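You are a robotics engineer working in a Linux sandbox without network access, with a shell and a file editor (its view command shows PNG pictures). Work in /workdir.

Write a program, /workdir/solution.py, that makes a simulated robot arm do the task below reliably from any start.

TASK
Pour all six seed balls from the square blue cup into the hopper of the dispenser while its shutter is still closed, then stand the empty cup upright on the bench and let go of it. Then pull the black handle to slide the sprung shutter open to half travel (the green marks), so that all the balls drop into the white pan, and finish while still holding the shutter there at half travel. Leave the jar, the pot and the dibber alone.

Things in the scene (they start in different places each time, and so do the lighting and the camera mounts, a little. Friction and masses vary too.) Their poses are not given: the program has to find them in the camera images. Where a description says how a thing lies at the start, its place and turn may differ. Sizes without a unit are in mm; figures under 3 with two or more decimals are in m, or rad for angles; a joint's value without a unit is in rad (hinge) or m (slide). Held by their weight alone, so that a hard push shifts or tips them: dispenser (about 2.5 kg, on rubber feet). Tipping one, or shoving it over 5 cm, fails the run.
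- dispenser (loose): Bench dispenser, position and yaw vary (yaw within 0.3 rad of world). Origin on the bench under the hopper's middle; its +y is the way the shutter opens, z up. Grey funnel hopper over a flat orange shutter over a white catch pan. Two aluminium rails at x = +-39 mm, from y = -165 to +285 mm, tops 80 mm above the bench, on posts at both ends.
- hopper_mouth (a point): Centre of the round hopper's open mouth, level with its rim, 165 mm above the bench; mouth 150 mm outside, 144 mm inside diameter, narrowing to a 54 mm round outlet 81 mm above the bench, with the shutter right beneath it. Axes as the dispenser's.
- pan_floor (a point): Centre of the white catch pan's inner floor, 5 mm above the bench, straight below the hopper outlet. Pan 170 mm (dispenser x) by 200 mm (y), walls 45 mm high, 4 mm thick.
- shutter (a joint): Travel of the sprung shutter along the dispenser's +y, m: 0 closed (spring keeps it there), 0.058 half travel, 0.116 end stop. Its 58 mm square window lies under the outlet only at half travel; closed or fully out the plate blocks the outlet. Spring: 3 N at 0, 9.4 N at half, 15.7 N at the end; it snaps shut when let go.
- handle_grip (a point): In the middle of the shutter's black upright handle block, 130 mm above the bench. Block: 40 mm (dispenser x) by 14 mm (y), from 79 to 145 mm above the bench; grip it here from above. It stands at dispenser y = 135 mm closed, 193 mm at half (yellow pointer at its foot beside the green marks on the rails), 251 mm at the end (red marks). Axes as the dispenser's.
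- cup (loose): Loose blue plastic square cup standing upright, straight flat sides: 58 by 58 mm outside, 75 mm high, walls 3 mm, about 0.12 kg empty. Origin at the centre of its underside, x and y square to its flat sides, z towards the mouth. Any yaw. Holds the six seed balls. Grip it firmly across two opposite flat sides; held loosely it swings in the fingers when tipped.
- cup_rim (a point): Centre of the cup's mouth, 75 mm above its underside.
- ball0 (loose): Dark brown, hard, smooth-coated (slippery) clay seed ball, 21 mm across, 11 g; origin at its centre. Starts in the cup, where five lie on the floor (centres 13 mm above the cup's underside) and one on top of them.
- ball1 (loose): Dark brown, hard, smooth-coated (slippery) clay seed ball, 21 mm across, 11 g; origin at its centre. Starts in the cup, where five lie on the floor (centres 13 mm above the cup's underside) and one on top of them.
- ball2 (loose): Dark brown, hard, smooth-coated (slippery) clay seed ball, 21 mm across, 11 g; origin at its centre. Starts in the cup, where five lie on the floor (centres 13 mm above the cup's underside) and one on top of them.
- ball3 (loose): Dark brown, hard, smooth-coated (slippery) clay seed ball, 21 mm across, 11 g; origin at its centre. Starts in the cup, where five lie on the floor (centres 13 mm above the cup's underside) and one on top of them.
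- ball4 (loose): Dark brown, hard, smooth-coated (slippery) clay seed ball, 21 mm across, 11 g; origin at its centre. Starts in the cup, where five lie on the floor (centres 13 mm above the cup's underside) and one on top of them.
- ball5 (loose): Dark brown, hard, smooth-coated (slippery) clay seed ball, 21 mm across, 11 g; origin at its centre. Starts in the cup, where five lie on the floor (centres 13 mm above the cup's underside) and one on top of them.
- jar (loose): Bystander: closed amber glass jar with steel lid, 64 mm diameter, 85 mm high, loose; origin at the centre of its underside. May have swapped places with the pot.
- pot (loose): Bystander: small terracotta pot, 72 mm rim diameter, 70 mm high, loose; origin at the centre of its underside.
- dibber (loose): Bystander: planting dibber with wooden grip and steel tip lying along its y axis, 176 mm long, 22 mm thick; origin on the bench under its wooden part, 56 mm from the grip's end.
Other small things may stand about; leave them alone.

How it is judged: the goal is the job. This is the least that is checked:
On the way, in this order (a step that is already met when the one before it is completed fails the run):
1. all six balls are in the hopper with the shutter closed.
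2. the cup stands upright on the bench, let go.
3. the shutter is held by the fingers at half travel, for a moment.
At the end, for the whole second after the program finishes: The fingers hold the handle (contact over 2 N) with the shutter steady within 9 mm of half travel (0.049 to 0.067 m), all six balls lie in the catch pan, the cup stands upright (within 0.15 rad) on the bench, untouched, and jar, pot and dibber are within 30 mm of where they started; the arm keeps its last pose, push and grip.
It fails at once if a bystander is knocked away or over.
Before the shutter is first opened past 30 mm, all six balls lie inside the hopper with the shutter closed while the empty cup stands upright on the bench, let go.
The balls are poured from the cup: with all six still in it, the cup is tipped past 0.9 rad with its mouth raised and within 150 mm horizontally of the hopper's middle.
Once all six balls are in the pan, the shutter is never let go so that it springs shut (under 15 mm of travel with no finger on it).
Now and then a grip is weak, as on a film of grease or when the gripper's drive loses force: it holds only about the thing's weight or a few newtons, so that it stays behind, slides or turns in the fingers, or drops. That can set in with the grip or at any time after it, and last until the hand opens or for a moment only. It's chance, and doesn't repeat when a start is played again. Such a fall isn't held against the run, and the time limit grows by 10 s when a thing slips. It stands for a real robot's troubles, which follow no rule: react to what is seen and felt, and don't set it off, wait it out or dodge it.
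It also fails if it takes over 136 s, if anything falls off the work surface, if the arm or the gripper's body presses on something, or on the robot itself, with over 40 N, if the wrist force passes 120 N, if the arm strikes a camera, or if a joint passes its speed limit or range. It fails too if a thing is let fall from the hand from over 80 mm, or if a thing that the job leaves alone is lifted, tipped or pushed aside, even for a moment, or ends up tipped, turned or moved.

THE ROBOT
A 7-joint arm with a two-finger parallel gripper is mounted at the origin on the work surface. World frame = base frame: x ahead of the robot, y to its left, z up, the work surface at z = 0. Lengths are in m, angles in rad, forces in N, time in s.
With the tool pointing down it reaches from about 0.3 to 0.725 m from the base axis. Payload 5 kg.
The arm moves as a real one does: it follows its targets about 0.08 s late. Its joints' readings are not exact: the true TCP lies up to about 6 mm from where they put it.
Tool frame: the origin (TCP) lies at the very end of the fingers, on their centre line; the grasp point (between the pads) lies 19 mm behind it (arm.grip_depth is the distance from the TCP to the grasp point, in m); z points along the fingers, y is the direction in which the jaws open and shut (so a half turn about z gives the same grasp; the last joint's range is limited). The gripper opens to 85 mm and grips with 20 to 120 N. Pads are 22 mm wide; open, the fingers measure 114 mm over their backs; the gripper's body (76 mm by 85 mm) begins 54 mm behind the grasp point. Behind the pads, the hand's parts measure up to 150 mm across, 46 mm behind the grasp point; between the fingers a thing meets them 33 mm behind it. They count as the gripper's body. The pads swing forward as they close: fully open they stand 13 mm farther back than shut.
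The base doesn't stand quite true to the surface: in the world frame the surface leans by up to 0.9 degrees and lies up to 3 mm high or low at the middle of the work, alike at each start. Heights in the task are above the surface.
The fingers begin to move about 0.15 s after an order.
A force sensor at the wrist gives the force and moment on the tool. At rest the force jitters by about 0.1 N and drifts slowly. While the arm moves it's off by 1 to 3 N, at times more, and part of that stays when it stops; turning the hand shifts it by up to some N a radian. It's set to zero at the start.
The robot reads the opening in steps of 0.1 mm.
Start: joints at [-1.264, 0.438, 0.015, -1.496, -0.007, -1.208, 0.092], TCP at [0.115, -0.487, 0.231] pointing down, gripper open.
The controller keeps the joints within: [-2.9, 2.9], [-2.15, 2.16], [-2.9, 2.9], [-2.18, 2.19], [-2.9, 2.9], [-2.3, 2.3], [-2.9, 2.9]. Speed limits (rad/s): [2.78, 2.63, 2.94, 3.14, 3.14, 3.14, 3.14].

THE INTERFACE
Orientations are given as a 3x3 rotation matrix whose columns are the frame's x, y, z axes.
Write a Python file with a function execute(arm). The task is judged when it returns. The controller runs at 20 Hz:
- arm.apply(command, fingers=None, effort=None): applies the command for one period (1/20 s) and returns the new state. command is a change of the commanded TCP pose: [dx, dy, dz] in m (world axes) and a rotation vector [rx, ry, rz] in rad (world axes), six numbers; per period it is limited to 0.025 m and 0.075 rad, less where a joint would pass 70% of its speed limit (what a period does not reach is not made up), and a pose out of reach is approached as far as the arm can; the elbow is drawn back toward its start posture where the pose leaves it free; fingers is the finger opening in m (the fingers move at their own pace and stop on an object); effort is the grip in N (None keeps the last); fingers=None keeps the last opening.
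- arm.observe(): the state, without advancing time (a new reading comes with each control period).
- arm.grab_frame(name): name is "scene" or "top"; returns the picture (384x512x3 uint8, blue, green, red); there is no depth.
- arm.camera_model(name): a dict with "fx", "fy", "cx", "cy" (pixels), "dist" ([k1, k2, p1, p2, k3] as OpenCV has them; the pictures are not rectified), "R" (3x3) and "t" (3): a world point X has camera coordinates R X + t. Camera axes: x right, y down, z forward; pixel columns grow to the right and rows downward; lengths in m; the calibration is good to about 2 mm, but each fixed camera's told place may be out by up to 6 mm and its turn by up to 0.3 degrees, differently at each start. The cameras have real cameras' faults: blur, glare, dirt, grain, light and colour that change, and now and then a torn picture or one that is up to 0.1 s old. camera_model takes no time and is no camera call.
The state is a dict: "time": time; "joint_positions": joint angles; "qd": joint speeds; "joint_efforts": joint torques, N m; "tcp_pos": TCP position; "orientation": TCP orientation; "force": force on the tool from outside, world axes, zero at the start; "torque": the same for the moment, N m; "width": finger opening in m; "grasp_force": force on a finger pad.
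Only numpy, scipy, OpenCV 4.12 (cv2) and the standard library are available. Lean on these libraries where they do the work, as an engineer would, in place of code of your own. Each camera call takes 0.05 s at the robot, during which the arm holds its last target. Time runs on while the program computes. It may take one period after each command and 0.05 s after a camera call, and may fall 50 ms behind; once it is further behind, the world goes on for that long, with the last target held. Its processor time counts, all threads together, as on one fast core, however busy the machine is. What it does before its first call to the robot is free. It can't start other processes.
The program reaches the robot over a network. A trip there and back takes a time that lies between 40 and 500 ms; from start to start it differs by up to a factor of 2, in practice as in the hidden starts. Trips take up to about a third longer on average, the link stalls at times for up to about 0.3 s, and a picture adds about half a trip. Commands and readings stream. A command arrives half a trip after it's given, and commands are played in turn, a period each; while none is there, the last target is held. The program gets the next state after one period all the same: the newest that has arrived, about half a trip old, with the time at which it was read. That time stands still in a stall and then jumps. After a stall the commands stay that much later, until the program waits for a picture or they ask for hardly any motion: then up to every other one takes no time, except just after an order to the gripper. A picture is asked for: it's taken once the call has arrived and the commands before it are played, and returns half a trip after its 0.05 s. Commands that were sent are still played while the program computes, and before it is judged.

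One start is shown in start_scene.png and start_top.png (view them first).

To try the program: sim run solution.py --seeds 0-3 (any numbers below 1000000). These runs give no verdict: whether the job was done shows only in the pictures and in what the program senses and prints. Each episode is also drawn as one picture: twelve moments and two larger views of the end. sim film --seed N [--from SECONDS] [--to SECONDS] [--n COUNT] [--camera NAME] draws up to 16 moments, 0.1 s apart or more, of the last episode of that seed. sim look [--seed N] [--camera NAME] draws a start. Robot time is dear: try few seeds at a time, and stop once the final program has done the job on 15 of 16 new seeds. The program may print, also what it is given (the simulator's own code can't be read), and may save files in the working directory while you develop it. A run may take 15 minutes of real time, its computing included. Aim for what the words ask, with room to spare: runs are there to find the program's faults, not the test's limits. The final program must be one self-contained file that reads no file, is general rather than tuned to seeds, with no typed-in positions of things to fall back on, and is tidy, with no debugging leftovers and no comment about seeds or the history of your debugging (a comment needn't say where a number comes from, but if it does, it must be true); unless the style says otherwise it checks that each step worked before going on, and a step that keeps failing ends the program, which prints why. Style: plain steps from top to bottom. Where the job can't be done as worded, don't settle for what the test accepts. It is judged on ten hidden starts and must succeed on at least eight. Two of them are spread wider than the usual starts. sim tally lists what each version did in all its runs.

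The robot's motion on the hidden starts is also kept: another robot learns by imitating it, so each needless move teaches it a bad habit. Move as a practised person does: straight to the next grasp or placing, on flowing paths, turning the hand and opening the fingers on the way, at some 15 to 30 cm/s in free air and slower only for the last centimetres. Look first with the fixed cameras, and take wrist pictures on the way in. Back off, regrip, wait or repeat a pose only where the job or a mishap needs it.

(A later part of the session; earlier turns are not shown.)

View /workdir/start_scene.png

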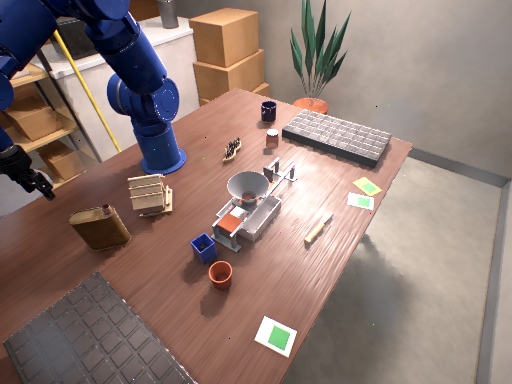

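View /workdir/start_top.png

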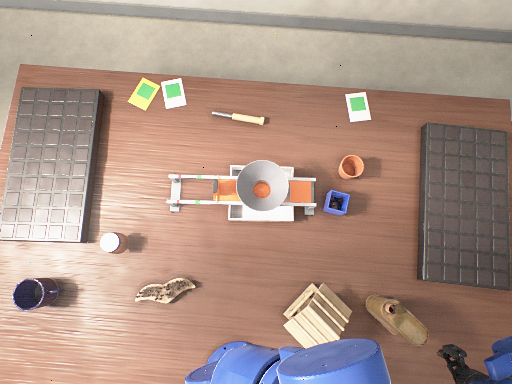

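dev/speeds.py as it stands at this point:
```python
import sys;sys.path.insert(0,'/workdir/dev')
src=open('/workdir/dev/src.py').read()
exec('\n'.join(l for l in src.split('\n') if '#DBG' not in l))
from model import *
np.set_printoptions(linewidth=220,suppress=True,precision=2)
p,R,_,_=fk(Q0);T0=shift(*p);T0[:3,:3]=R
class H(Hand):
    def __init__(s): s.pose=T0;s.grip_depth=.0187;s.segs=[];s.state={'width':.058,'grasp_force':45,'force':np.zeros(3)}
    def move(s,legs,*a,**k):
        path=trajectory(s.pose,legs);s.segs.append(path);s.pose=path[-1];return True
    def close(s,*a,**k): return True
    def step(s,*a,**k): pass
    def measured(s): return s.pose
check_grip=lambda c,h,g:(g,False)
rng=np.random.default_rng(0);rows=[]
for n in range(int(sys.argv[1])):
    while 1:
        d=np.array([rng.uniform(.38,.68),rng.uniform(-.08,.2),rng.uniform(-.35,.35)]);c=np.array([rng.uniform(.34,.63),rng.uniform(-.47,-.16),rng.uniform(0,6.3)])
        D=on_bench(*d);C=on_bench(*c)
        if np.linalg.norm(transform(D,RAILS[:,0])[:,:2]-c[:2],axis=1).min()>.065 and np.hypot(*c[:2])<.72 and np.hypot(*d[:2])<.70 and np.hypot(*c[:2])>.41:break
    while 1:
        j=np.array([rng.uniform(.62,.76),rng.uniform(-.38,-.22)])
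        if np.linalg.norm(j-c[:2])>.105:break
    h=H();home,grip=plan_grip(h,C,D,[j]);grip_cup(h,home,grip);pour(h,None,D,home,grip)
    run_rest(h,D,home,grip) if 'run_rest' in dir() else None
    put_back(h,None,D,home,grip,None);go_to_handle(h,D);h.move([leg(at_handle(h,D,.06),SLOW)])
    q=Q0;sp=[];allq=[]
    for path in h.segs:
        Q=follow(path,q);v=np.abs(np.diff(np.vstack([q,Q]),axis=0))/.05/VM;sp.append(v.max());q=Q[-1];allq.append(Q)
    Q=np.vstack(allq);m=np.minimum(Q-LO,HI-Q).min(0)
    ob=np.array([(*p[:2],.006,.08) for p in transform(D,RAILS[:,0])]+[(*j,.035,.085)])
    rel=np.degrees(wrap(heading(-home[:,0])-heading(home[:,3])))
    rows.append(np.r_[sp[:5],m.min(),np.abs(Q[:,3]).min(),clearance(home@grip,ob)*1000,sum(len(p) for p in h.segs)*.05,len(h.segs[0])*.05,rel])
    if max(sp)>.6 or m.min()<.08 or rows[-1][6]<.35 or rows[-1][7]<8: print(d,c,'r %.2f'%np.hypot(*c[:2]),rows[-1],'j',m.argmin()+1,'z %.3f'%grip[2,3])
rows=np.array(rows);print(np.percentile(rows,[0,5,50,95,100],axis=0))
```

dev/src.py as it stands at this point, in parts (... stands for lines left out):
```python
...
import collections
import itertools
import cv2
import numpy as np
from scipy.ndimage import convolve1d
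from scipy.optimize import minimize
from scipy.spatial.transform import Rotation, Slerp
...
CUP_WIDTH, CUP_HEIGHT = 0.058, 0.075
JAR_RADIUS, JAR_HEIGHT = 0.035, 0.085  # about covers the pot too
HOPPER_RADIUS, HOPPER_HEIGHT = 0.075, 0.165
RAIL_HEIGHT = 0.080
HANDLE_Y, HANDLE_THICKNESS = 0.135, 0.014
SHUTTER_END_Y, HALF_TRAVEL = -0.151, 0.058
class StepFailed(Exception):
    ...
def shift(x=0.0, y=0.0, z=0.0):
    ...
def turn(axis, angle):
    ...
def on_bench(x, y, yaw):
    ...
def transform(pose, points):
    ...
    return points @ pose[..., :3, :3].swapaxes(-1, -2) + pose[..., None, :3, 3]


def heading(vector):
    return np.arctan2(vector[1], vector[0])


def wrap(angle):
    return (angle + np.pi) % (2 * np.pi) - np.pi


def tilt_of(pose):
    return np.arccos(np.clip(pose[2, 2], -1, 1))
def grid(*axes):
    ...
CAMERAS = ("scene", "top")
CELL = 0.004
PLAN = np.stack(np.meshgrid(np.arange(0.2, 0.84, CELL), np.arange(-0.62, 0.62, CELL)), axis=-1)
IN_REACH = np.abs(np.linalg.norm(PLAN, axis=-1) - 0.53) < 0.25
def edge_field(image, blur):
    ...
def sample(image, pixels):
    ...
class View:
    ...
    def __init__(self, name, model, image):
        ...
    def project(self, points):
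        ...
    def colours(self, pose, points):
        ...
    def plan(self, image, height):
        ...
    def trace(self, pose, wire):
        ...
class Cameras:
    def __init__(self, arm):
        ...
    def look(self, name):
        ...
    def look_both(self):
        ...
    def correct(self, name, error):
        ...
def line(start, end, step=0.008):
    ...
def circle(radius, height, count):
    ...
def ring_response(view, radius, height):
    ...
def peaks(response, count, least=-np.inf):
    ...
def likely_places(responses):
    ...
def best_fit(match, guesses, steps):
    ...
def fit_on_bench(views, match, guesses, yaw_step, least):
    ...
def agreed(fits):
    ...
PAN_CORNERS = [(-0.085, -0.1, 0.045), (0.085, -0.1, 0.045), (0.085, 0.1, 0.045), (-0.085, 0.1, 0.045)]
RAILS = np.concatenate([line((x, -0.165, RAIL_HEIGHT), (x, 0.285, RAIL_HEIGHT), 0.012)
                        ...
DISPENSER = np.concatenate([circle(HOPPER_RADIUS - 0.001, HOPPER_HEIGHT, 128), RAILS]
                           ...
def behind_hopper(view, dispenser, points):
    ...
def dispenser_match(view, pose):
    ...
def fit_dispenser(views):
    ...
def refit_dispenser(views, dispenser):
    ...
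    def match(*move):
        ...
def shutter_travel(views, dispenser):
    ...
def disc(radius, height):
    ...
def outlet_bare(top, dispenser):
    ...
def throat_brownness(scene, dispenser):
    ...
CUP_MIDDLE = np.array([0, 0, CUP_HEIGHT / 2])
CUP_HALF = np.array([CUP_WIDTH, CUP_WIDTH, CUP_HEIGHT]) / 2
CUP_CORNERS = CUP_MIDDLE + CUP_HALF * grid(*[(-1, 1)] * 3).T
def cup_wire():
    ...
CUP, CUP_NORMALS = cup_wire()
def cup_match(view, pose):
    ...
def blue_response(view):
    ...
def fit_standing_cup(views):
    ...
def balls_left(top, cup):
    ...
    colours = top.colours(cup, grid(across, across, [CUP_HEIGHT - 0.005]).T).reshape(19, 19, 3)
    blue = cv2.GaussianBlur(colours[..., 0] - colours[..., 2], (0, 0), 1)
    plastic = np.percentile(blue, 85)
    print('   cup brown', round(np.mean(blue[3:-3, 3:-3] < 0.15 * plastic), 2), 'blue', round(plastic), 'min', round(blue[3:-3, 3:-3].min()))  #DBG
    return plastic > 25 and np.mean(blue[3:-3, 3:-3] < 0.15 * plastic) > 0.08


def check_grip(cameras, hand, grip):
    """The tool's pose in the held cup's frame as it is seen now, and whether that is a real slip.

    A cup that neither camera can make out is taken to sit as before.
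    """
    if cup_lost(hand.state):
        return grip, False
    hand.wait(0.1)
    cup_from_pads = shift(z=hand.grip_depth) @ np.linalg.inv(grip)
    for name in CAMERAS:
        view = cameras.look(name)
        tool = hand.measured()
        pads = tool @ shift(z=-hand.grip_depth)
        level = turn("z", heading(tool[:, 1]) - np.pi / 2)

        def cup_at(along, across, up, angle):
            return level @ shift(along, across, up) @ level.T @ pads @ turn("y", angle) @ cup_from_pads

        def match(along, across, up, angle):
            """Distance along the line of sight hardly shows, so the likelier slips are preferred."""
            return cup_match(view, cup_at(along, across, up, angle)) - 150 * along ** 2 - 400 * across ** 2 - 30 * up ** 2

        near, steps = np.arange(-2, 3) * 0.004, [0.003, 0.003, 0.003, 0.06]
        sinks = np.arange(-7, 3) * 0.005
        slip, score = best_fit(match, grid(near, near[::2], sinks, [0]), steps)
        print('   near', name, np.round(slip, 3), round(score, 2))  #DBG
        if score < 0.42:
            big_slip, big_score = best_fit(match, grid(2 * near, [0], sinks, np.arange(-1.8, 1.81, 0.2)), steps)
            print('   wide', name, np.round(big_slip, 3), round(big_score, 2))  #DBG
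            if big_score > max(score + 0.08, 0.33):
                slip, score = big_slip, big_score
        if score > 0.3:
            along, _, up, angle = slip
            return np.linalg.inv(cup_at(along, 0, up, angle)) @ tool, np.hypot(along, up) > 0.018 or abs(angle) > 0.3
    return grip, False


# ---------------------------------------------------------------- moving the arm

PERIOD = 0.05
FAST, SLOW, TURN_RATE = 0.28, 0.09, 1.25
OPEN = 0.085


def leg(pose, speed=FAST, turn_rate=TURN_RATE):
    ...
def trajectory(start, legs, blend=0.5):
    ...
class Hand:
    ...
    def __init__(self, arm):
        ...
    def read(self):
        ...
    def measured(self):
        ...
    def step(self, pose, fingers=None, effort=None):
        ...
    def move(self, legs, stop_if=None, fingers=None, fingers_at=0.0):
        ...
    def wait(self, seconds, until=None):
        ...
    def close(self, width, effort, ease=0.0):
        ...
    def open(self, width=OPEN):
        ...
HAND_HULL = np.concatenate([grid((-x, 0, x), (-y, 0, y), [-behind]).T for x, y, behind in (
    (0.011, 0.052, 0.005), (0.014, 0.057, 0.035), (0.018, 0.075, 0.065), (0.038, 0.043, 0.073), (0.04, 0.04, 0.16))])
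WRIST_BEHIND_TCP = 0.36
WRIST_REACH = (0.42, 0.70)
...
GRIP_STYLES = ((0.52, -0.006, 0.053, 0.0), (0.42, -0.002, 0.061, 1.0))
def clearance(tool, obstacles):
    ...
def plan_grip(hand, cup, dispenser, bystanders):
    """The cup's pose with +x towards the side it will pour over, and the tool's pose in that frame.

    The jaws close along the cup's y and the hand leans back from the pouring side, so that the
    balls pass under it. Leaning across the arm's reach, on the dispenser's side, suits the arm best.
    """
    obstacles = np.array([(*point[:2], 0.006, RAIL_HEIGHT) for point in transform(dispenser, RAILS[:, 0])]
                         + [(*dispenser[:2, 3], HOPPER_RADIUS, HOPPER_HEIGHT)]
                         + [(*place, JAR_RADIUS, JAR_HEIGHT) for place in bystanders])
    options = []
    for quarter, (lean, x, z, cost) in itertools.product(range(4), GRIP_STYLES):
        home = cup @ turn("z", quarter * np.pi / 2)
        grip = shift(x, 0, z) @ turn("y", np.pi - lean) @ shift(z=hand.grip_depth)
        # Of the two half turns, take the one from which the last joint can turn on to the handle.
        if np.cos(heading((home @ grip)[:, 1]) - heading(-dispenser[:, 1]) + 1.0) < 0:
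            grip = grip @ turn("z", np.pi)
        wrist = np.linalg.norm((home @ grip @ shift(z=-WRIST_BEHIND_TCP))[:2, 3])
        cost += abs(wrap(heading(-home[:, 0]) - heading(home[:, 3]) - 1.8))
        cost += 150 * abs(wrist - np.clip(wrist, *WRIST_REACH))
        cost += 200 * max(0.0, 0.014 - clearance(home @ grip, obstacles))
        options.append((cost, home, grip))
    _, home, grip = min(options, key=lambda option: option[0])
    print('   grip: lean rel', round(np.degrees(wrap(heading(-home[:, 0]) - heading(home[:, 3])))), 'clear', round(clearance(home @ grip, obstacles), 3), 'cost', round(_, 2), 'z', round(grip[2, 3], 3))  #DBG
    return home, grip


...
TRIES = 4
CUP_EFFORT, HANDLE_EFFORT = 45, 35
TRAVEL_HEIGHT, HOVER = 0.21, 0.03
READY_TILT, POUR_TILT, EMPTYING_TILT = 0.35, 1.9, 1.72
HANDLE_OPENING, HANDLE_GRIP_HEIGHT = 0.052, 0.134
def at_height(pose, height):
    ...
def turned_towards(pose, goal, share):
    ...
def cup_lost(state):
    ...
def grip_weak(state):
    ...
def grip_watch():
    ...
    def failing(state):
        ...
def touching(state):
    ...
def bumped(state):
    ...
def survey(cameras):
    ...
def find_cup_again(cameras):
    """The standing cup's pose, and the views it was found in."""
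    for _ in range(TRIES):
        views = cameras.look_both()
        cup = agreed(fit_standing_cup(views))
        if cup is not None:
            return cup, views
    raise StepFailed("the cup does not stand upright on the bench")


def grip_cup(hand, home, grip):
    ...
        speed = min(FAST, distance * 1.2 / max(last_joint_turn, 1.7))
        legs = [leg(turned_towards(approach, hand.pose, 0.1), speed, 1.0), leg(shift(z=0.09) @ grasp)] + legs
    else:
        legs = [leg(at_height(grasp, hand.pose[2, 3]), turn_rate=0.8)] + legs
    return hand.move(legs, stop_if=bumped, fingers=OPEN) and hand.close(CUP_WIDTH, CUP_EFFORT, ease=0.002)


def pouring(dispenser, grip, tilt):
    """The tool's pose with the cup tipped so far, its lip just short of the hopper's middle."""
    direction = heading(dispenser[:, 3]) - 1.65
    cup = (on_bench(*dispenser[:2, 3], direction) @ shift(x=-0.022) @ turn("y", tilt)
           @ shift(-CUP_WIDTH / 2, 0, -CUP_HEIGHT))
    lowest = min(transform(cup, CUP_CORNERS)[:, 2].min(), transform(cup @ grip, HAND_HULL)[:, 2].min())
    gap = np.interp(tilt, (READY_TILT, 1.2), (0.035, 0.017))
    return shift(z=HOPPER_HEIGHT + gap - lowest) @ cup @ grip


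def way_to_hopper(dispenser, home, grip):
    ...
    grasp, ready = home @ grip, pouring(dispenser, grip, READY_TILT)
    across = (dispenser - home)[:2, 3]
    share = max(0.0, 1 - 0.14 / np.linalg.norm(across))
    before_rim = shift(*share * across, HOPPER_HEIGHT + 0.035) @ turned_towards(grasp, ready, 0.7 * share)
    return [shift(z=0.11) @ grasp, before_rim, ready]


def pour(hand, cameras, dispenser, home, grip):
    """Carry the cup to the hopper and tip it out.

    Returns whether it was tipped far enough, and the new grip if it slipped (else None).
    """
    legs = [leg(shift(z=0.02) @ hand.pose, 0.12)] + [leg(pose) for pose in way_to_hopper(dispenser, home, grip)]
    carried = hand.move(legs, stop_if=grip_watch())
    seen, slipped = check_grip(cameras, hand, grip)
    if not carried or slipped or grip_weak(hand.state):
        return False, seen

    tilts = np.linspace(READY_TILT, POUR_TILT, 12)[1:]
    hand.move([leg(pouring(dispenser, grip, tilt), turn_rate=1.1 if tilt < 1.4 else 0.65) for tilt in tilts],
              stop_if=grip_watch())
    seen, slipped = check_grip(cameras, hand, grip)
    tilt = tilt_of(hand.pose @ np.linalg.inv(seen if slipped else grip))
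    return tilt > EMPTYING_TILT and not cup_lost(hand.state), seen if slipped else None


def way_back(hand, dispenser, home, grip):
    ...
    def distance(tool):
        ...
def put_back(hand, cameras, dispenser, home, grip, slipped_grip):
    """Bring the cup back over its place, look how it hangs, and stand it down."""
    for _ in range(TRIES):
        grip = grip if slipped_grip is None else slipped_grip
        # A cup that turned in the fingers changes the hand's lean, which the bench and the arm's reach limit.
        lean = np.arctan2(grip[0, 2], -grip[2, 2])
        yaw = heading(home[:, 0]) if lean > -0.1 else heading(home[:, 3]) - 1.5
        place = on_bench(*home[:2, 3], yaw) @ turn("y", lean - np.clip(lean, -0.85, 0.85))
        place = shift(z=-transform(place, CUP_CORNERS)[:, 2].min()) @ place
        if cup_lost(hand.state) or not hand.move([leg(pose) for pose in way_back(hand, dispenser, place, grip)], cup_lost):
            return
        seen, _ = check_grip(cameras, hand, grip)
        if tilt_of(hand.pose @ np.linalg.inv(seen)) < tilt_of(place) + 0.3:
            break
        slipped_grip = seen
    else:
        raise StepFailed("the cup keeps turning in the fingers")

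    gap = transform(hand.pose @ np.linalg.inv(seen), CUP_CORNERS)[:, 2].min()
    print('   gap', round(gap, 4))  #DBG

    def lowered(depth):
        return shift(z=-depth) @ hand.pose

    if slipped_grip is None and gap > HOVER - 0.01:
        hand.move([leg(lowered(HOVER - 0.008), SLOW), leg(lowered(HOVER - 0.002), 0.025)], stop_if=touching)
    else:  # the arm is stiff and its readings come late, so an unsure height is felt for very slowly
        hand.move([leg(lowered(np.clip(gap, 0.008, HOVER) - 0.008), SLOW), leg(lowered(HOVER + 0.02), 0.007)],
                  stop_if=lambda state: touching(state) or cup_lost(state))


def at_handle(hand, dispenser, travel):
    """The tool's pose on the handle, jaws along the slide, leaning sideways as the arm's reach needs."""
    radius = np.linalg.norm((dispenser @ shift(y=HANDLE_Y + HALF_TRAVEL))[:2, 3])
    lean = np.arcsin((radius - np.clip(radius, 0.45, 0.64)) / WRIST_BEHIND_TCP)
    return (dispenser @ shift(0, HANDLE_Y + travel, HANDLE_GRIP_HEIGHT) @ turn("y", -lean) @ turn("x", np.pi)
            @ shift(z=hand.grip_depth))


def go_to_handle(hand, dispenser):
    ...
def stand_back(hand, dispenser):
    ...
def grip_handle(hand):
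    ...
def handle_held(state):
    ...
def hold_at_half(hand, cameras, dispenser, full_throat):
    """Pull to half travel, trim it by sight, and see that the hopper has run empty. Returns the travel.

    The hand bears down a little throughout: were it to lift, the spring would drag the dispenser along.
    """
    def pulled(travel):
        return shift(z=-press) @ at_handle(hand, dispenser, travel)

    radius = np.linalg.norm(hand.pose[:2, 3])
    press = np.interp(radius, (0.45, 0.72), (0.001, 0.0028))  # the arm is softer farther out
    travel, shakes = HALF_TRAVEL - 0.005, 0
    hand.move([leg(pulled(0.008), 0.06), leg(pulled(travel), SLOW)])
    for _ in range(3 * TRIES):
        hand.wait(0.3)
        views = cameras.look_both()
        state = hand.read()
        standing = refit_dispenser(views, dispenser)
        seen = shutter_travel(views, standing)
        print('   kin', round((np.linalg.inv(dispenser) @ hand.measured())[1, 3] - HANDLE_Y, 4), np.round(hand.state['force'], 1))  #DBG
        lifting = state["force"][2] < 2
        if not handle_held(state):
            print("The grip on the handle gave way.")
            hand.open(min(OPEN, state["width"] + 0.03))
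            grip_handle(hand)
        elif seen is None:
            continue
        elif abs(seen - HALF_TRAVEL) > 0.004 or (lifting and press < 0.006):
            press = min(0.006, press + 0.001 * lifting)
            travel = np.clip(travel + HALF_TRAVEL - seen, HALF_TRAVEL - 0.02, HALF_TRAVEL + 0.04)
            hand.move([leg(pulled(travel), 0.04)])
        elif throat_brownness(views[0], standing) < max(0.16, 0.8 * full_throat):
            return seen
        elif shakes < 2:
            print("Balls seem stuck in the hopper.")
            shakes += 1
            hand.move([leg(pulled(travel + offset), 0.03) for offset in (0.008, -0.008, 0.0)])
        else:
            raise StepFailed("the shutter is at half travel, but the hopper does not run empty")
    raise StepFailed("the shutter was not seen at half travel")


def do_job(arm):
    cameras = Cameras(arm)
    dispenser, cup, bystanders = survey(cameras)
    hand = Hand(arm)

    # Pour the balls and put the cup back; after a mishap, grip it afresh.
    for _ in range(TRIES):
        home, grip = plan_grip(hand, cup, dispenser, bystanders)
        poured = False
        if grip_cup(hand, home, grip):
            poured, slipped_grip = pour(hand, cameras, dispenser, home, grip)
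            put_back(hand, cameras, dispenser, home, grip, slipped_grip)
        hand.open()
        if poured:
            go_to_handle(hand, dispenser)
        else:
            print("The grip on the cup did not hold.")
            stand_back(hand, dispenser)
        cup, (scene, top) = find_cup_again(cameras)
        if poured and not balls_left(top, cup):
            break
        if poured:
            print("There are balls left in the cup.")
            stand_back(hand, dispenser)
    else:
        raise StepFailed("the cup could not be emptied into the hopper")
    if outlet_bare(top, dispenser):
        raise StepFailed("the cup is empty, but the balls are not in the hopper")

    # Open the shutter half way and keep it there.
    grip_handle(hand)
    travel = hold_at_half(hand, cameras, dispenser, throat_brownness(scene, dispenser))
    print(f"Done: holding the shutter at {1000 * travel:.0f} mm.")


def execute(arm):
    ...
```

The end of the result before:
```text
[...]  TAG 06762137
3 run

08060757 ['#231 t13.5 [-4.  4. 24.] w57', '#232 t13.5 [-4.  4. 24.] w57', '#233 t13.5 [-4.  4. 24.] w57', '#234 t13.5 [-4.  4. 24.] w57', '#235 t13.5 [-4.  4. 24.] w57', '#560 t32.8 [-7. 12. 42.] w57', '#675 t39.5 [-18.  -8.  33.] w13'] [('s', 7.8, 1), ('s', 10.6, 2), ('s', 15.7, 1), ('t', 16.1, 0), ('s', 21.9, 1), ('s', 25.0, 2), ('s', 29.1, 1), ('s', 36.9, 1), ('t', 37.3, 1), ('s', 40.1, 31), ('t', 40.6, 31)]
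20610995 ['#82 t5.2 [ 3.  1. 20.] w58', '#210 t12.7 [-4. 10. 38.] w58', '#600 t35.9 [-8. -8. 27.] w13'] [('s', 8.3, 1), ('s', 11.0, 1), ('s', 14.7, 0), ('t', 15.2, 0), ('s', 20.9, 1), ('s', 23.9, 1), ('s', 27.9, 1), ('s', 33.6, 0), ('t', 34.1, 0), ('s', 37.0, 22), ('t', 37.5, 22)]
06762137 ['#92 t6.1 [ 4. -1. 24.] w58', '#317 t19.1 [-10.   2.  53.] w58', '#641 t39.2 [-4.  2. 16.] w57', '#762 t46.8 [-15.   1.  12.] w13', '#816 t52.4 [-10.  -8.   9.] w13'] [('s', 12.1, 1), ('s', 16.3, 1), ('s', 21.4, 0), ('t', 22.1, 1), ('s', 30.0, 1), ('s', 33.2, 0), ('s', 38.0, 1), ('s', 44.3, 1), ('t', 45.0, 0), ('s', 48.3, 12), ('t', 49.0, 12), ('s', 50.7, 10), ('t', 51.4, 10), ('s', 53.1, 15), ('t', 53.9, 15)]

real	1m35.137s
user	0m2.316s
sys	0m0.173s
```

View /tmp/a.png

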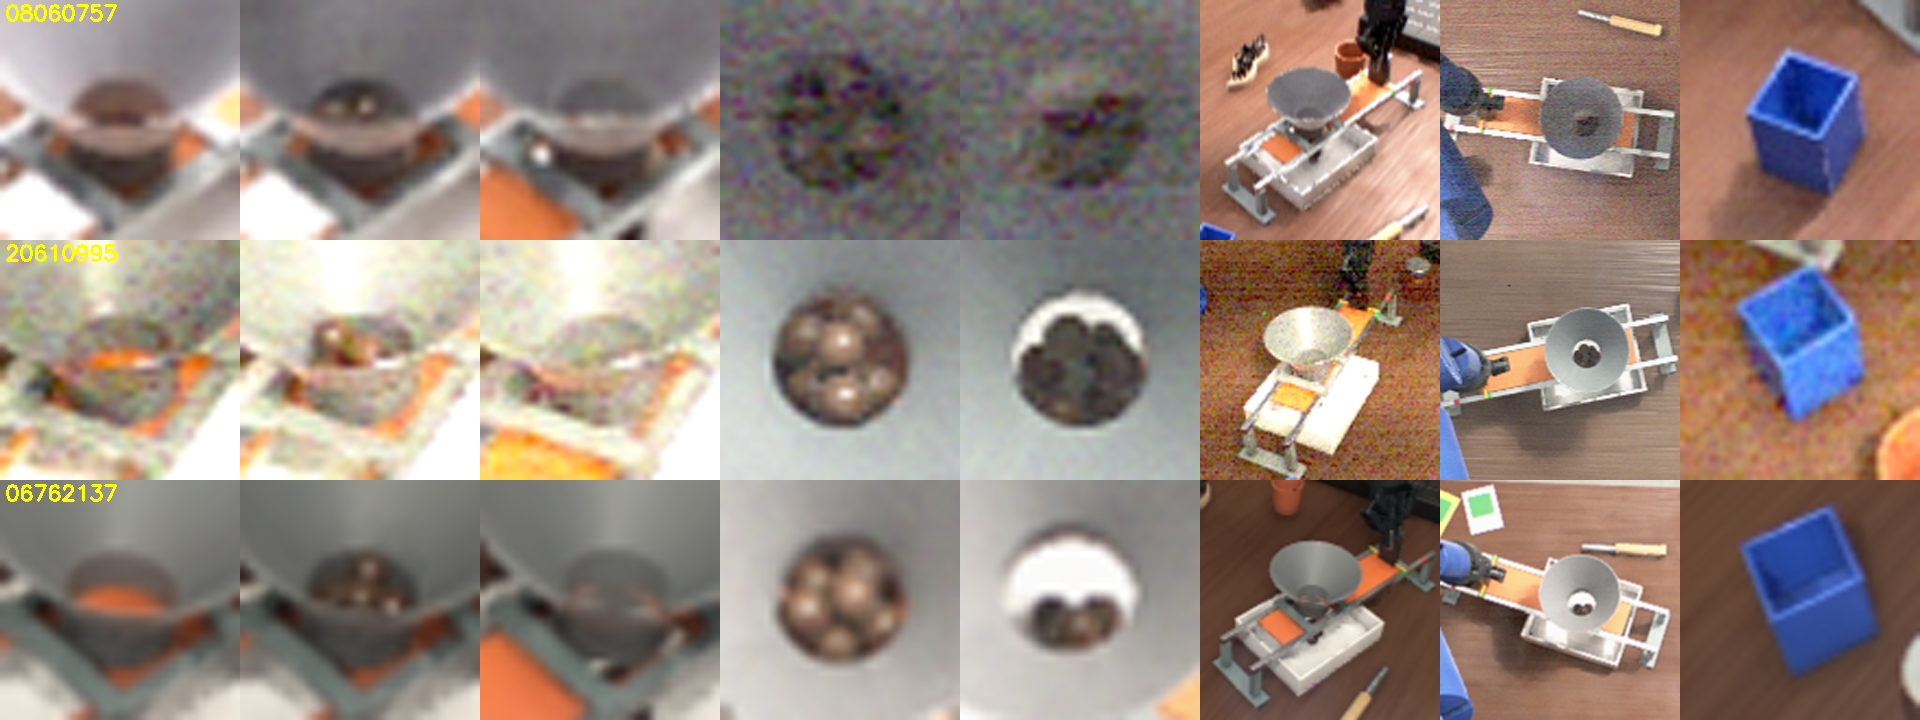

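```bash
cd /workdir; python3 - <<'E'
s=open('dev/src.py').read()
def rep(a,b):
    global s
    assert s.count(a)==1,a
    s=s.replace(a,b)
rep("(0.45, 0.72), (0.001, 0.0028)","(0.45, 0.6, 0.72), (0.0012, 0.0022, 0.0038)")
rep('state["force"][2] < 2','state["force"][2] < 4')
rep('''    """The tool's pose with the cup tipped so far, its lip just short of the hopper's middle."""
    direction = heading(dispenser[:, 3]) - 1.65
''','''    """The tool's pose with the cup tipped so far, its lip just short of the hopper's middle.

    The hand swings across the arm's reach; at a near hopper a little outwards, away from the base.
    """
    direction = heading(dispenser[:, 3]) - np.interp(radius_of(dispenser), (0.42, 0.6), (1.35, 1.65))
''')
rep('def wrap(angle):','def radius_of(pose):\n    return np.linalg.norm(pose[:2, 3])\n\n\ndef wrap(angle):')
rep("wrist = np.linalg.norm((home @ grip @ shift(z=-WRIST_BEHIND_TCP))[:2, 3])","wrist = radius_of(home @ grip @ shift(z=-WRIST_BEHIND_TCP))")
rep("radius = np.linalg.norm((dispenser @ shift(y=HANDLE_Y + HALF_TRAVEL))[:2, 3])","radius = radius_of(dispenser @ shift(y=HANDLE_Y + HALF_TRAVEL))")
rep('''    radius = np.linalg.norm(hand.pose[:2, 3])
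    press = np.interp(radius,''','''    press = np.interp(radius_of(hand.pose),''')
rep('''def pour(hand, cameras, dispenser, home, grip):
    """Carry the cup to the hopper and tip it out.
''','''def pour(hand, cameras, dispenser, home, grip, wary):
    """Carry the cup to the hopper and tip it out; if wary, not with a cup that slipped on the way.
''')
rep("if not carried or slipped or grip_weak","if not carried or (slipped and wary) or grip_weak")
rep('''    for _ in range(TRIES):
        home, grip = plan_grip''','''    for attempt in range(TRIES):
        home, grip = plan_grip''')
rep("pour(hand, cameras, dispenser, home, grip)\n","pour(hand, cameras, dispenser, home, grip, wary=attempt == 0)\n")
i=s.index('def check_grip');j=s.index('# ---------------------------------------------------------------- moving')
blk=s[i:j];s=s[:i]+s[j:];rep('def pouring(',blk+'def pouring(')
rep('''    hand = Hand(arm)

''','''    print(f"Hopper at {dispenser[:2, 3].round(3)}, cup at {cup[:2, 3].round(3)}.")
    hand = Hand(arm)

''')
rep('''    print(f"Done: holding the shutter at {1000 * travel:.0f} mm.")''','''    print(f"Done: holding the shutter at {1000 * travel:.0f} mm, wrist force {hand.state['force'].round()} N.")''')
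open('dev/src.py','w').write(s)
t=open('dev/speeds.py').read().replace("pour(h,None,D,home,grip)","pour(h,None,D,home,grip,True)").replace("    def step(s","    def wait(s,*a): pass\n    def step(s")
open('dev/speeds.py','w').write(t)
E
OMP_NUM_THREADS=1 python3 dev/speeds.py 400 | tail -14; grep -v '#DBG' dev/src.py > solution.py; awk 'length>120{print FILENAME": "NR": "length}' solution.py; wc -l solution.py; sed -n '/moving the arm/,$p' solution.py
```

```text
[ 0.54 -0.05  0.15] [ 0.54 -0.33  0.05] r 0.63 [   0.21    0.72    0.33    0.72    0.05    0.28    1.25   35.93   17.25    3.05 -145.1 ] j 4 z 0.037
[ 0.41  0.08 -0.22] [ 0.43 -0.2   3.16] r 0.47 [  0.55   0.23   0.43   0.49   0.08   0.05   1.49  38.93  16.8    2.95 116.47] j 4 z 0.037
[0.52 0.13 0.02] [ 0.37 -0.24  0.8 ] r 0.44 [  0.61   0.17   0.33   0.39   0.07   0.31   1.28 109.64  17.85   2.85  79.57] j 4 z 0.037
[ 0.45 -0.06  0.32] [ 0.52 -0.36  3.17] r 0.63 [  0.36   0.17   0.39   0.45   0.07   0.18   1.38   6.16  17.1    3.   125.63] j 4 z 0.037
[ 0.49 -0.   -0.15] [ 0.62 -0.34  5.1 ] r 0.70 [   0.19    0.72    0.36    0.72    0.04    0.29    1.36   32.5    18.15    3.35 -129.33] j 4 z 0.037
[ 0.61 -0.06  0.02] [ 0.38 -0.17  4.4 ] r 0.42 [  0.63   0.27   0.31   0.35   0.08   0.1    0.98 100.8   16.5    2.9   96.39] j 4 z 0.037
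[ 0.67  0.17 -0.32] [ 0.47 -0.41  1.91] r 0.63 [  0.29   0.37   0.27   0.36   0.08   0.4    0.28 111.68  20.05   2.85 150.4 ] j 4 z 0.037
[ 0.68  0.17 -0.24] [ 0.45 -0.34  0.37] r 0.56 [ 0.52  0.55  0.36  0.39  0.04  0.37  0.17 88.15 19.8   3.15 58.87] j 6 z 0.037
[ 0.46  0.12 -0.21] [ 0.35 -0.22  1.01] r 0.42 [ 0.63  0.19  0.37  0.43  0.08  0.2   1.38 75.75 17.35  2.85 89.71] j 4 z 0.037
[[   0.15    0.13    0.27    0.33    0.04    0.05    0.17    6.16   16.15    2.75 -179.45]
 [   0.16    0.15    0.29    0.34    0.04    0.14    0.58   15.09   16.8     2.8    41.52]
 [   0.39    0.2     0.34    0.39    0.06    0.37    1.19   75.75   18.      3.    104.26]
 [   0.57    0.31    0.44    0.51    0.11    0.57    1.49  191.54   19.85    3.4   158.8 ]
 [   0.64    0.74    0.48    0.74    0.2     0.64    1.5   244.14   20.6     3.65  179.71]]
solution.py: 591: 122
solution.py: 669: 123
solution.py: 738: 121
809 solution.py
# ---------------------------------------------------------------- moving the arm

PERIOD = 0.05
FAST, SLOW, TURN_RATE = 0.28, 0.09, 1.25
OPEN = 0.085


def leg(pose, speed=FAST, turn_rate=TURN_RATE):
    return pose, speed, turn_rate


def trajectory(start, legs, blend=0.5):
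    """A pose per period along the legs, with corners and ends rounded over `blend` seconds."""
    goals, speeds, turn_rates = zip(*legs)
    poses = np.array([start, *goals])
    rotations = Rotation.from_matrix(poses[:, :3, :3])
    distances = np.linalg.norm(np.diff(poses[:, :3, 3], axis=0), axis=1)
    angles = (rotations[:-1].inv() * rotations[1:]).magnitude()
    knots = np.r_[0, np.cumsum(np.maximum(distances / speeds, angles / turn_rates) + 1e-6)]
    times = np.clip(np.arange(-blend / 2, knots[-1] + blend / 2 + PERIOD, PERIOD), 0, knots[-1])
    path = shift(*[np.interp(times, knots, poses[:, k, 3]) for k in range(3)])
    path[:, :3, :3] = Slerp(knots, rotations)(times).as_matrix()
    window = np.hanning(2 * round(blend / PERIOD / 2) + 3)[1:-1]
    path = convolve1d(path, window / window.sum(), axis=0, mode="nearest")
    path[:, :3, :3] = Rotation.from_matrix(path[:, :3, :3]).as_matrix()
    return path


class Hand:
    """Streams poses to the arm; `pose` is the one last ordered, `state` the newest reading."""

    def __init__(self, arm):
        self.arm, self.grip_depth = arm, arm.grip_depth
        self.pose = self.measured()

    def read(self):
        self.state = self.arm.observe()
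        return self.state

    def measured(self):
        pose = shift(*self.read()["tcp_pos"])
        pose[:3, :3] = self.state["orientation"]
        return pose

    def step(self, pose, fingers=None, effort=None):
        rotation = Rotation.from_matrix(pose[:3, :3] @ self.pose[:3, :3].T).as_rotvec()
        self.state = self.arm.apply(np.r_[pose[:3, 3] - self.pose[:3, 3], rotation], fingers, effort)
        self.pose = pose

    def move(self, legs, stop_if=None, fingers=None, fingers_at=0.0):
        """Follow the legs, setting the fingers at that share of the way. False if stop_if(state) cut it short."""
        path = trajectory(self.pose, legs)
        for k, pose in enumerate(path):
            self.step(pose, fingers if k == int(fingers_at * len(path)) else None)
            if stop_if and stop_if(self.state):
                return False
        return True

    def wait(self, seconds, until=None):
        """Hold still for so long, or until until(state). True if that came."""
        for _ in range(round(seconds / PERIOD)):
            self.step(self.pose)
            if until and until(self.state):
                return True
        return False

    def close(self, width, effort, ease=0.0):
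        """Close the fingers, rising by `ease` as the pads swing forward. True if they grip that width firmly."""
        self.step(self.pose, 0.0, effort)
        for _ in range(8):
            self.step(shift(z=ease / 8) @ self.pose)
        return self.wait(1.5, lambda s: s["grasp_force"] > 0.6 * effort and abs(s["width"] - width) < 0.004)

    def open(self, width=OPEN):
        self.step(self.pose, width)
        if not self.wait(2.5, lambda s: s["width"] > width - 0.02):
            raise StepFailed("the fingers do not open")


# ---------------------------------------------------------------- choosing how to hold the cup

# Outermost points of the open hand and of the wrist tube behind it, in the tool frame.
HAND_HULL = np.concatenate([grid((-x, 0, x), (-y, 0, y), [-behind]).T for x, y, behind in (
    (0.011, 0.052, 0.005), (0.014, 0.057, 0.035), (0.018, 0.075, 0.065), (0.038, 0.043, 0.073), (0.04, 0.04, 0.16))])
WRIST_BEHIND_TCP = 0.36
WRIST_REACH = (0.42, 0.70)
# A deep grip, and a high one for a cup that stands close to something:
# the hand's lean from upright, the grasp point's x and z in the cup, and a cost.
GRIP_STYLES = ((0.52, -0.006, 0.053, 0.0), (0.42, -0.002, 0.061, 1.0))


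def clearance(tool, obstacles):
    """The least gap from the open hand to upright cylinders, given as rows of x, y, radius, height."""
    points = transform(tool, HAND_HULL)[:, None]
    beside = np.linalg.norm(points[..., :2] - obstacles[:, :2], axis=-1) - obstacles[:, 2]
    return np.maximum(beside, points[..., 2] - obstacles[:, 3]).min()


def plan_grip(hand, cup, dispenser, bystanders):
    """The cup's pose with +x towards the side it will pour over, and the tool's pose in that frame.

    The jaws close along the cup's y and the hand leans back from the pouring side, so that the
    balls pass under it. Leaning across the arm's reach, on the dispenser's side, suits the arm best.
    """
    obstacles = np.array([(*point[:2], 0.006, RAIL_HEIGHT) for point in transform(dispenser, RAILS[:, 0])]
                         + [(*dispenser[:2, 3], HOPPER_RADIUS, HOPPER_HEIGHT)]
                         + [(*place, JAR_RADIUS, JAR_HEIGHT) for place in bystanders])
    options = []
    for quarter, (lean, x, z, cost) in itertools.product(range(4), GRIP_STYLES):
        home = cup @ turn("z", quarter * np.pi / 2)
        grip = shift(x, 0, z) @ turn("y", np.pi - lean) @ shift(z=hand.grip_depth)
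        # Of the two half turns, take the one from which the last joint can turn on to the handle.
        if np.cos(heading((home @ grip)[:, 1]) - heading(-dispenser[:, 1]) + 1.0) < 0:
            grip = grip @ turn("z", np.pi)
        wrist = radius_of(home @ grip @ shift(z=-WRIST_BEHIND_TCP))
        cost += abs(wrap(heading(-home[:, 0]) - heading(home[:, 3]) - 1.8))
        cost += 150 * abs(wrist - np.clip(wrist, *WRIST_REACH))
        cost += 200 * max(0.0, 0.014 - clearance(home @ grip, obstacles))
        options.append((cost, home, grip))
    _, home, grip = min(options, key=lambda option: option[0])
    return home, grip


# ---------------------------------------------------------------- the steps

TRIES = 4
CUP_EFFORT, HANDLE_EFFORT = 45, 35
TRAVEL_HEIGHT, HOVER = 0.21, 0.03
READY_TILT, POUR_TILT, EMPTYING_TILT = 0.35, 1.9, 1.72
HANDLE_OPENING, HANDLE_GRIP_HEIGHT = 0.052, 0.134


def at_height(pose, height):
    return shift(z=height - pose[2, 3]) @ pose


def turned_towards(pose, goal, share):
    """The pose with its orientation turned that share of the way to the goal's."""
    turned = pose.copy()
    turned[:3, :3] = Slerp((0, 1), Rotation.from_matrix([pose[:3, :3], goal[:3, :3]]))(share).as_matrix()
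    return turned


def cup_lost(state):
    return state["width"] < CUP_WIDTH - 0.008


def grip_weak(state):
    return cup_lost(state) or state["grasp_force"] < 0.3 * CUP_EFFORT


def grip_watch():
    """A stop condition: the cup is gone, or the grip has been weak for more than a moment."""
    recent = collections.deque([False], maxlen=10)

    def failing(state):
        recent.append(grip_weak(state))
        return cup_lost(state) or all(recent)

    return failing


def touching(state):
    return state["force"][2] > 6


def bumped(state):
    return np.linalg.norm(state["force"]) > 12


def survey(cameras):
    """Find the dispenser, the cup and the round things beside it, and make the two cameras agree."""
    for _ in range(2 * TRIES):
        views = cameras.look_both()
        dispenser_fits, cup_fits = fit_dispenser(views), fit_standing_cup(views)
        dispenser, cup = agreed(dispenser_fits), agreed(cup_fits)
        if dispenser is not None and cup is not None:
            break
    else:
        raise StepFailed("the dispenser and the upright cup were not both found")
    rings = sum(ring_response(view, JAR_RADIUS - 0.002, JAR_HEIGHT - 0.005) for view in views)
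    beside_cup = np.abs(np.linalg.norm(PLAN - cup[:2, 3], axis=-1) - 0.13) < 0.055
    bystanders = peaks(rings * beside_cup, 2, least=0.45)
    for name in dispenser_fits.keys() & cup_fits.keys():
        cameras.correct(name, (dispenser_fits[name][:2] - dispenser[:2, 3] + cup_fits[name][:2] - cup[:2, 3]) / 2)
    return dispenser, cup, bystanders


def find_cup_again(cameras):
    """The standing cup's pose, and the views it was found in."""
    for _ in range(TRIES):
        views = cameras.look_both()
        cup = agreed(fit_standing_cup(views))
        if cup is not None:
            return cup, views
    raise StepFailed("the cup does not stand upright on the bench")


def grip_cup(hand, home, grip):
    """Come down on the cup and close on it. True if it is firmly held."""
    grasp = home @ grip
    away = (hand.pose - grasp)[:2, 3]
    distance = np.linalg.norm(away)
    legs = [leg(shift(z=0.045) @ grasp, 0.22), leg(grasp, SLOW)]
    if distance > 0.05:
        approach = shift(*0.05 * away / distance) @ at_height(grasp, TRAVEL_HEIGHT)
        swing = wrap(heading(grasp[:, 1]) - heading(hand.pose[:, 1]))
        last_joint_turn = abs(swing - heading(grasp[:, 3]) + heading(hand.pose[:, 3]))
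        speed = min(FAST, distance * 1.2 / max(last_joint_turn, 1.7))
        legs = [leg(turned_towards(approach, hand.pose, 0.1), speed, 1.0), leg(shift(z=0.09) @ grasp)] + legs
    else:
        legs = [leg(at_height(grasp, hand.pose[2, 3]), turn_rate=0.8)] + legs
    return hand.move(legs, stop_if=bumped, fingers=OPEN) and hand.close(CUP_WIDTH, CUP_EFFORT, ease=0.002)


def check_grip(cameras, hand, grip):
    """The tool's pose in the held cup's frame as it is seen now, and whether that is a real slip.

    A cup that neither camera can make out is taken to sit as before.
    """
    if cup_lost(hand.state):
        return grip, False
    hand.wait(0.1)
    cup_from_pads = shift(z=hand.grip_depth) @ np.linalg.inv(grip)
    for name in CAMERAS:
        view = cameras.look(name)
        tool = hand.measured()
        pads = tool @ shift(z=-hand.grip_depth)
        level = turn("z", heading(tool[:, 1]) - np.pi / 2)

        def cup_at(along, across, up, angle):
            return level @ shift(along, across, up) @ level.T @ pads @ turn("y", angle) @ cup_from_pads

        def match(along, across, up, angle):
            """Distance along the line of sight hardly shows, so the likelier slips are preferred."""
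            return cup_match(view, cup_at(along, across, up, angle)) - 150 * along ** 2 - 400 * across ** 2 - 30 * up ** 2

        near, steps = np.arange(-2, 3) * 0.004, [0.003, 0.003, 0.003, 0.06]
        sinks = np.arange(-7, 3) * 0.005
        slip, score = best_fit(match, grid(near, near[::2], sinks, [0]), steps)
        if score < 0.42:
            big_slip, big_score = best_fit(match, grid(2 * near, [0], sinks, np.arange(-1.8, 1.81, 0.2)), steps)
            if big_score > max(score + 0.08, 0.33):
                slip, score = big_slip, big_score
        if score > 0.3:
            along, _, up, angle = slip
            return np.linalg.inv(cup_at(along, 0, up, angle)) @ tool, np.hypot(along, up) > 0.018 or abs(angle) > 0.3
    return grip, False


def pouring(dispenser, grip, tilt):
    """The tool's pose with the cup tipped so far, its lip just short of the hopper's middle.

    The hand swings across the arm's reach; at a near hopper a little outwards, away from the base.
    """
    direction = heading(dispenser[:, 3]) - np.interp(radius_of(dispenser), (0.42, 0.6), (1.35, 1.65))
    cup = (on_bench(*dispenser[:2, 3], direction) @ shift(x=-0.022) @ turn("y", tilt)
           @ shift(-CUP_WIDTH / 2, 0, -CUP_HEIGHT))
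    lowest = min(transform(cup, CUP_CORNERS)[:, 2].min(), transform(cup @ grip, HAND_HULL)[:, 2].min())
    gap = np.interp(tilt, (READY_TILT, 1.2), (0.035, 0.017))
    return shift(z=HOPPER_HEIGHT + gap - lowest) @ cup @ grip


def way_to_hopper(dispenser, home, grip):
    """Tool poses from the cup's place to the hopper: up past its neighbours, then over the rim."""
    grasp, ready = home @ grip, pouring(dispenser, grip, READY_TILT)
    across = (dispenser - home)[:2, 3]
    share = max(0.0, 1 - 0.14 / np.linalg.norm(across))
    before_rim = shift(*share * across, HOPPER_HEIGHT + 0.035) @ turned_towards(grasp, ready, 0.7 * share)
    return [shift(z=0.11) @ grasp, before_rim, ready]


def pour(hand, cameras, dispenser, home, grip, wary):
    """Carry the cup to the hopper and tip it out; if wary, not with a cup that slipped on the way.

    Returns whether it was tipped far enough, and the new grip if it slipped (else None).
    """
    legs = [leg(shift(z=0.02) @ hand.pose, 0.12)] + [leg(pose) for pose in way_to_hopper(dispenser, home, grip)]
    carried = hand.move(legs, stop_if=grip_watch())
    seen, slipped = check_grip(cameras, hand, grip)
    if not carried or (slipped and wary) or grip_weak(hand.state):
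        return False, seen

    tilts = np.linspace(READY_TILT, POUR_TILT, 12)[1:]
    hand.move([leg(pouring(dispenser, grip, tilt), turn_rate=1.1 if tilt < 1.4 else 0.65) for tilt in tilts],
              stop_if=grip_watch())
    seen, slipped = check_grip(cameras, hand, grip)
    tilt = tilt_of(hand.pose @ np.linalg.inv(seen if slipped else grip))
    return tilt > EMPTYING_TILT and not cup_lost(hand.state), seen if slipped else None


def way_back(hand, dispenser, home, grip):
    """Tool poses that right the cup and bring it, from wherever it is, to just over its place."""
    def distance(tool):
        return np.linalg.norm((tool @ np.linalg.inv(grip) - home)[:2, 3])

    poses = [pose for pose in reversed(way_to_hopper(dispenser, home, grip))
             if distance(pose) < distance(hand.pose) + 0.03 and distance(hand.pose) > 0.02]
    if len(poses) == 3:
        tilts = np.arange(tilt_of(hand.pose @ np.linalg.inv(grip)) - 0.15, READY_TILT, -0.15)
        poses = [pouring(dispenser, grip, tilt) for tilt in tilts] + poses
    return poses + [shift(z=HOVER) @ home @ grip]


def put_back(hand, cameras, dispenser, home, grip, slipped_grip):
    """Bring the cup back over its place, look how it hangs, and stand it down."""
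    for _ in range(TRIES):
        grip = grip if slipped_grip is None else slipped_grip
        # A cup that turned in the fingers changes the hand's lean, which the bench and the arm's reach limit.
        lean = np.arctan2(grip[0, 2], -grip[2, 2])
        yaw = heading(home[:, 0]) if lean > -0.1 else heading(home[:, 3]) - 1.5
        place = on_bench(*home[:2, 3], yaw) @ turn("y", lean - np.clip(lean, -0.85, 0.85))
        place = shift(z=-transform(place, CUP_CORNERS)[:, 2].min()) @ place
        if cup_lost(hand.state) or not hand.move([leg(pose) for pose in way_back(hand, dispenser, place, grip)], cup_lost):
            return
        seen, _ = check_grip(cameras, hand, grip)
        if tilt_of(hand.pose @ np.linalg.inv(seen)) < tilt_of(place) + 0.3:
            break
        slipped_grip = seen
    else:
        raise StepFailed("the cup keeps turning in the fingers")

    gap = transform(hand.pose @ np.linalg.inv(seen), CUP_CORNERS)[:, 2].min()

    def lowered(depth):
        return shift(z=-depth) @ hand.pose

    if slipped_grip is None and gap > HOVER - 0.01:
        hand.move([leg(lowered(HOVER - 0.008), SLOW), leg(lowered(HOVER - 0.002), 0.025)], stop_if=touching)
    else:  # the arm is stiff and its readings come late, so an unsure height is felt for very slowly
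        hand.move([leg(lowered(np.clip(gap, 0.008, HOVER) - 0.008), SLOW), leg(lowered(HOVER + 0.02), 0.007)],
                  stop_if=lambda state: touching(state) or cup_lost(state))


def at_handle(hand, dispenser, travel):
    """The tool's pose on the handle, jaws along the slide, leaning sideways as the arm's reach needs."""
    radius = radius_of(dispenser @ shift(y=HANDLE_Y + HALF_TRAVEL))
    lean = np.arcsin((radius - np.clip(radius, 0.45, 0.64)) / WRIST_BEHIND_TCP)
    return (dispenser @ shift(0, HANDLE_Y + travel, HANDLE_GRIP_HEIGHT) @ turn("y", -lean) @ turn("x", np.pi)
            @ shift(z=hand.grip_depth))


def go_to_handle(hand, dispenser):
    """Rise, cross over the hopper and lower the half open fingers round the handle."""
    around = at_handle(hand, dispenser, 0.0)
    clear = shift(z=0.05) @ hand.pose
    high = at_height(clear, max(clear[2, 3], 0.14))
    crossing = shift(*0.25 * (around - high)[:2, 3]) @ at_height(high, max(high[2, 3], TRAVEL_HEIGHT))
    hand.move([leg(clear, 0.2), leg(high), leg(turned_towards(crossing, around, 0.25)),
               leg(at_height(around, TRAVEL_HEIGHT)), leg(shift(z=0.04) @ around, 0.17), leg(around, 0.08)],
              fingers=HANDLE_OPENING, fingers_at=0.4)


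def stand_back(hand, dispenser):
    """Lift the open hand clear, and towards the hopper so that it does not hide the cup."""
    clear = shift(z=0.07) @ hand.pose
    across = (dispenser - hand.pose)[:2, 3]
    aside = shift(*0.06 * across / max(np.linalg.norm(across), 0.2)) @ at_height(clear, max(clear[2, 3], TRAVEL_HEIGHT))
    hand.move([leg(clear, 0.2), leg(aside)])


def grip_handle(hand):
    """Close on the handle. The hand stays put, so that a finger is behind it even between tries."""
    for _ in range(TRIES):
        if hand.close(HANDLE_THICKNESS, HANDLE_EFFORT):
            return
        hand.open(min(OPEN, hand.state["width"] + 0.03))
    raise StepFailed("no firm grip on the handle")


def handle_held(state):
    return abs(state["width"] - HANDLE_THICKNESS) < 0.004 and state["grasp_force"] > 0.45 * HANDLE_EFFORT


def hold_at_half(hand, cameras, dispenser, full_throat):
    """Pull to half travel, trim it by sight, and see that the hopper has run empty. Returns the travel.

    The hand bears down a little throughout: were it to lift, the spring would drag the dispenser along.
    """
    def pulled(travel):
        return shift(z=-press) @ at_handle(hand, dispenser, travel)

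    press = np.interp(radius_of(hand.pose), (0.45, 0.6, 0.72), (0.0012, 0.0022, 0.0038))  # the arm is softer farther out
    travel, shakes = HALF_TRAVEL - 0.005, 0
    hand.move([leg(pulled(0.008), 0.06), leg(pulled(travel), SLOW)])
    for _ in range(3 * TRIES):
        hand.wait(0.3)
        views = cameras.look_both()
        state = hand.read()
        standing = refit_dispenser(views, dispenser)
        seen = shutter_travel(views, standing)
        lifting = state["force"][2] < 4
        if not handle_held(state):
            print("The grip on the handle gave way.")
            hand.open(min(OPEN, state["width"] + 0.03))
            grip_handle(hand)
        elif seen is None:
            continue
        elif abs(seen - HALF_TRAVEL) > 0.004 or (lifting and press < 0.006):
            press = min(0.006, press + 0.001 * lifting)
            travel = np.clip(travel + HALF_TRAVEL - seen, HALF_TRAVEL - 0.02, HALF_TRAVEL + 0.04)
            hand.move([leg(pulled(travel), 0.04)])
        elif throat_brownness(views[0], standing) < max(0.16, 0.8 * full_throat):
            return seen
        elif shakes < 2:
            print("Balls seem stuck in the hopper.")
            shakes += 1
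            hand.move([leg(pulled(travel + offset), 0.03) for offset in (0.008, -0.008, 0.0)])
        else:
            raise StepFailed("the shutter is at half travel, but the hopper does not run empty")
    raise StepFailed("the shutter was not seen at half travel")


def do_job(arm):
    cameras = Cameras(arm)
    dispenser, cup, bystanders = survey(cameras)
    print(f"Hopper at {dispenser[:2, 3].round(3)}, cup at {cup[:2, 3].round(3)}.")
    hand = Hand(arm)

    # Pour the balls and put the cup back; after a mishap, grip it afresh.
    for attempt in range(TRIES):
        home, grip = plan_grip(hand, cup, dispenser, bystanders)
        poured = False
        if grip_cup(hand, home, grip):
            poured, slipped_grip = pour(hand, cameras, dispenser, home, grip, wary=attempt == 0)
            put_back(hand, cameras, dispenser, home, grip, slipped_grip)
        hand.open()
        if poured:
            go_to_handle(hand, dispenser)
        else:
            print("The grip on the cup did not hold.")
            stand_back(hand, dispenser)
        cup, (scene, top) = find_cup_again(cameras)
        if poured and not balls_left(top, cup):
            break
        if poured:
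            print("There are balls left in the cup.")
            stand_back(hand, dispenser)
    else:
        raise StepFailed("the cup could not be emptied into the hopper")
    if outlet_bare(top, dispenser):
        raise StepFailed("the cup is empty, but the balls are not in the hopper")

    # Open the shutter half way and keep it there.
    grip_handle(hand)
    travel = hold_at_half(hand, cameras, dispenser, throat_brownness(scene, dispenser))
    print(f"Done: holding the shutter at {1000 * travel:.0f} mm, wrist force {hand.state['force'].round()} N.")


def execute(arm):
    try:
        do_job(arm)
    except StepFailed as failure:
        print("Stopped:", failure)
```

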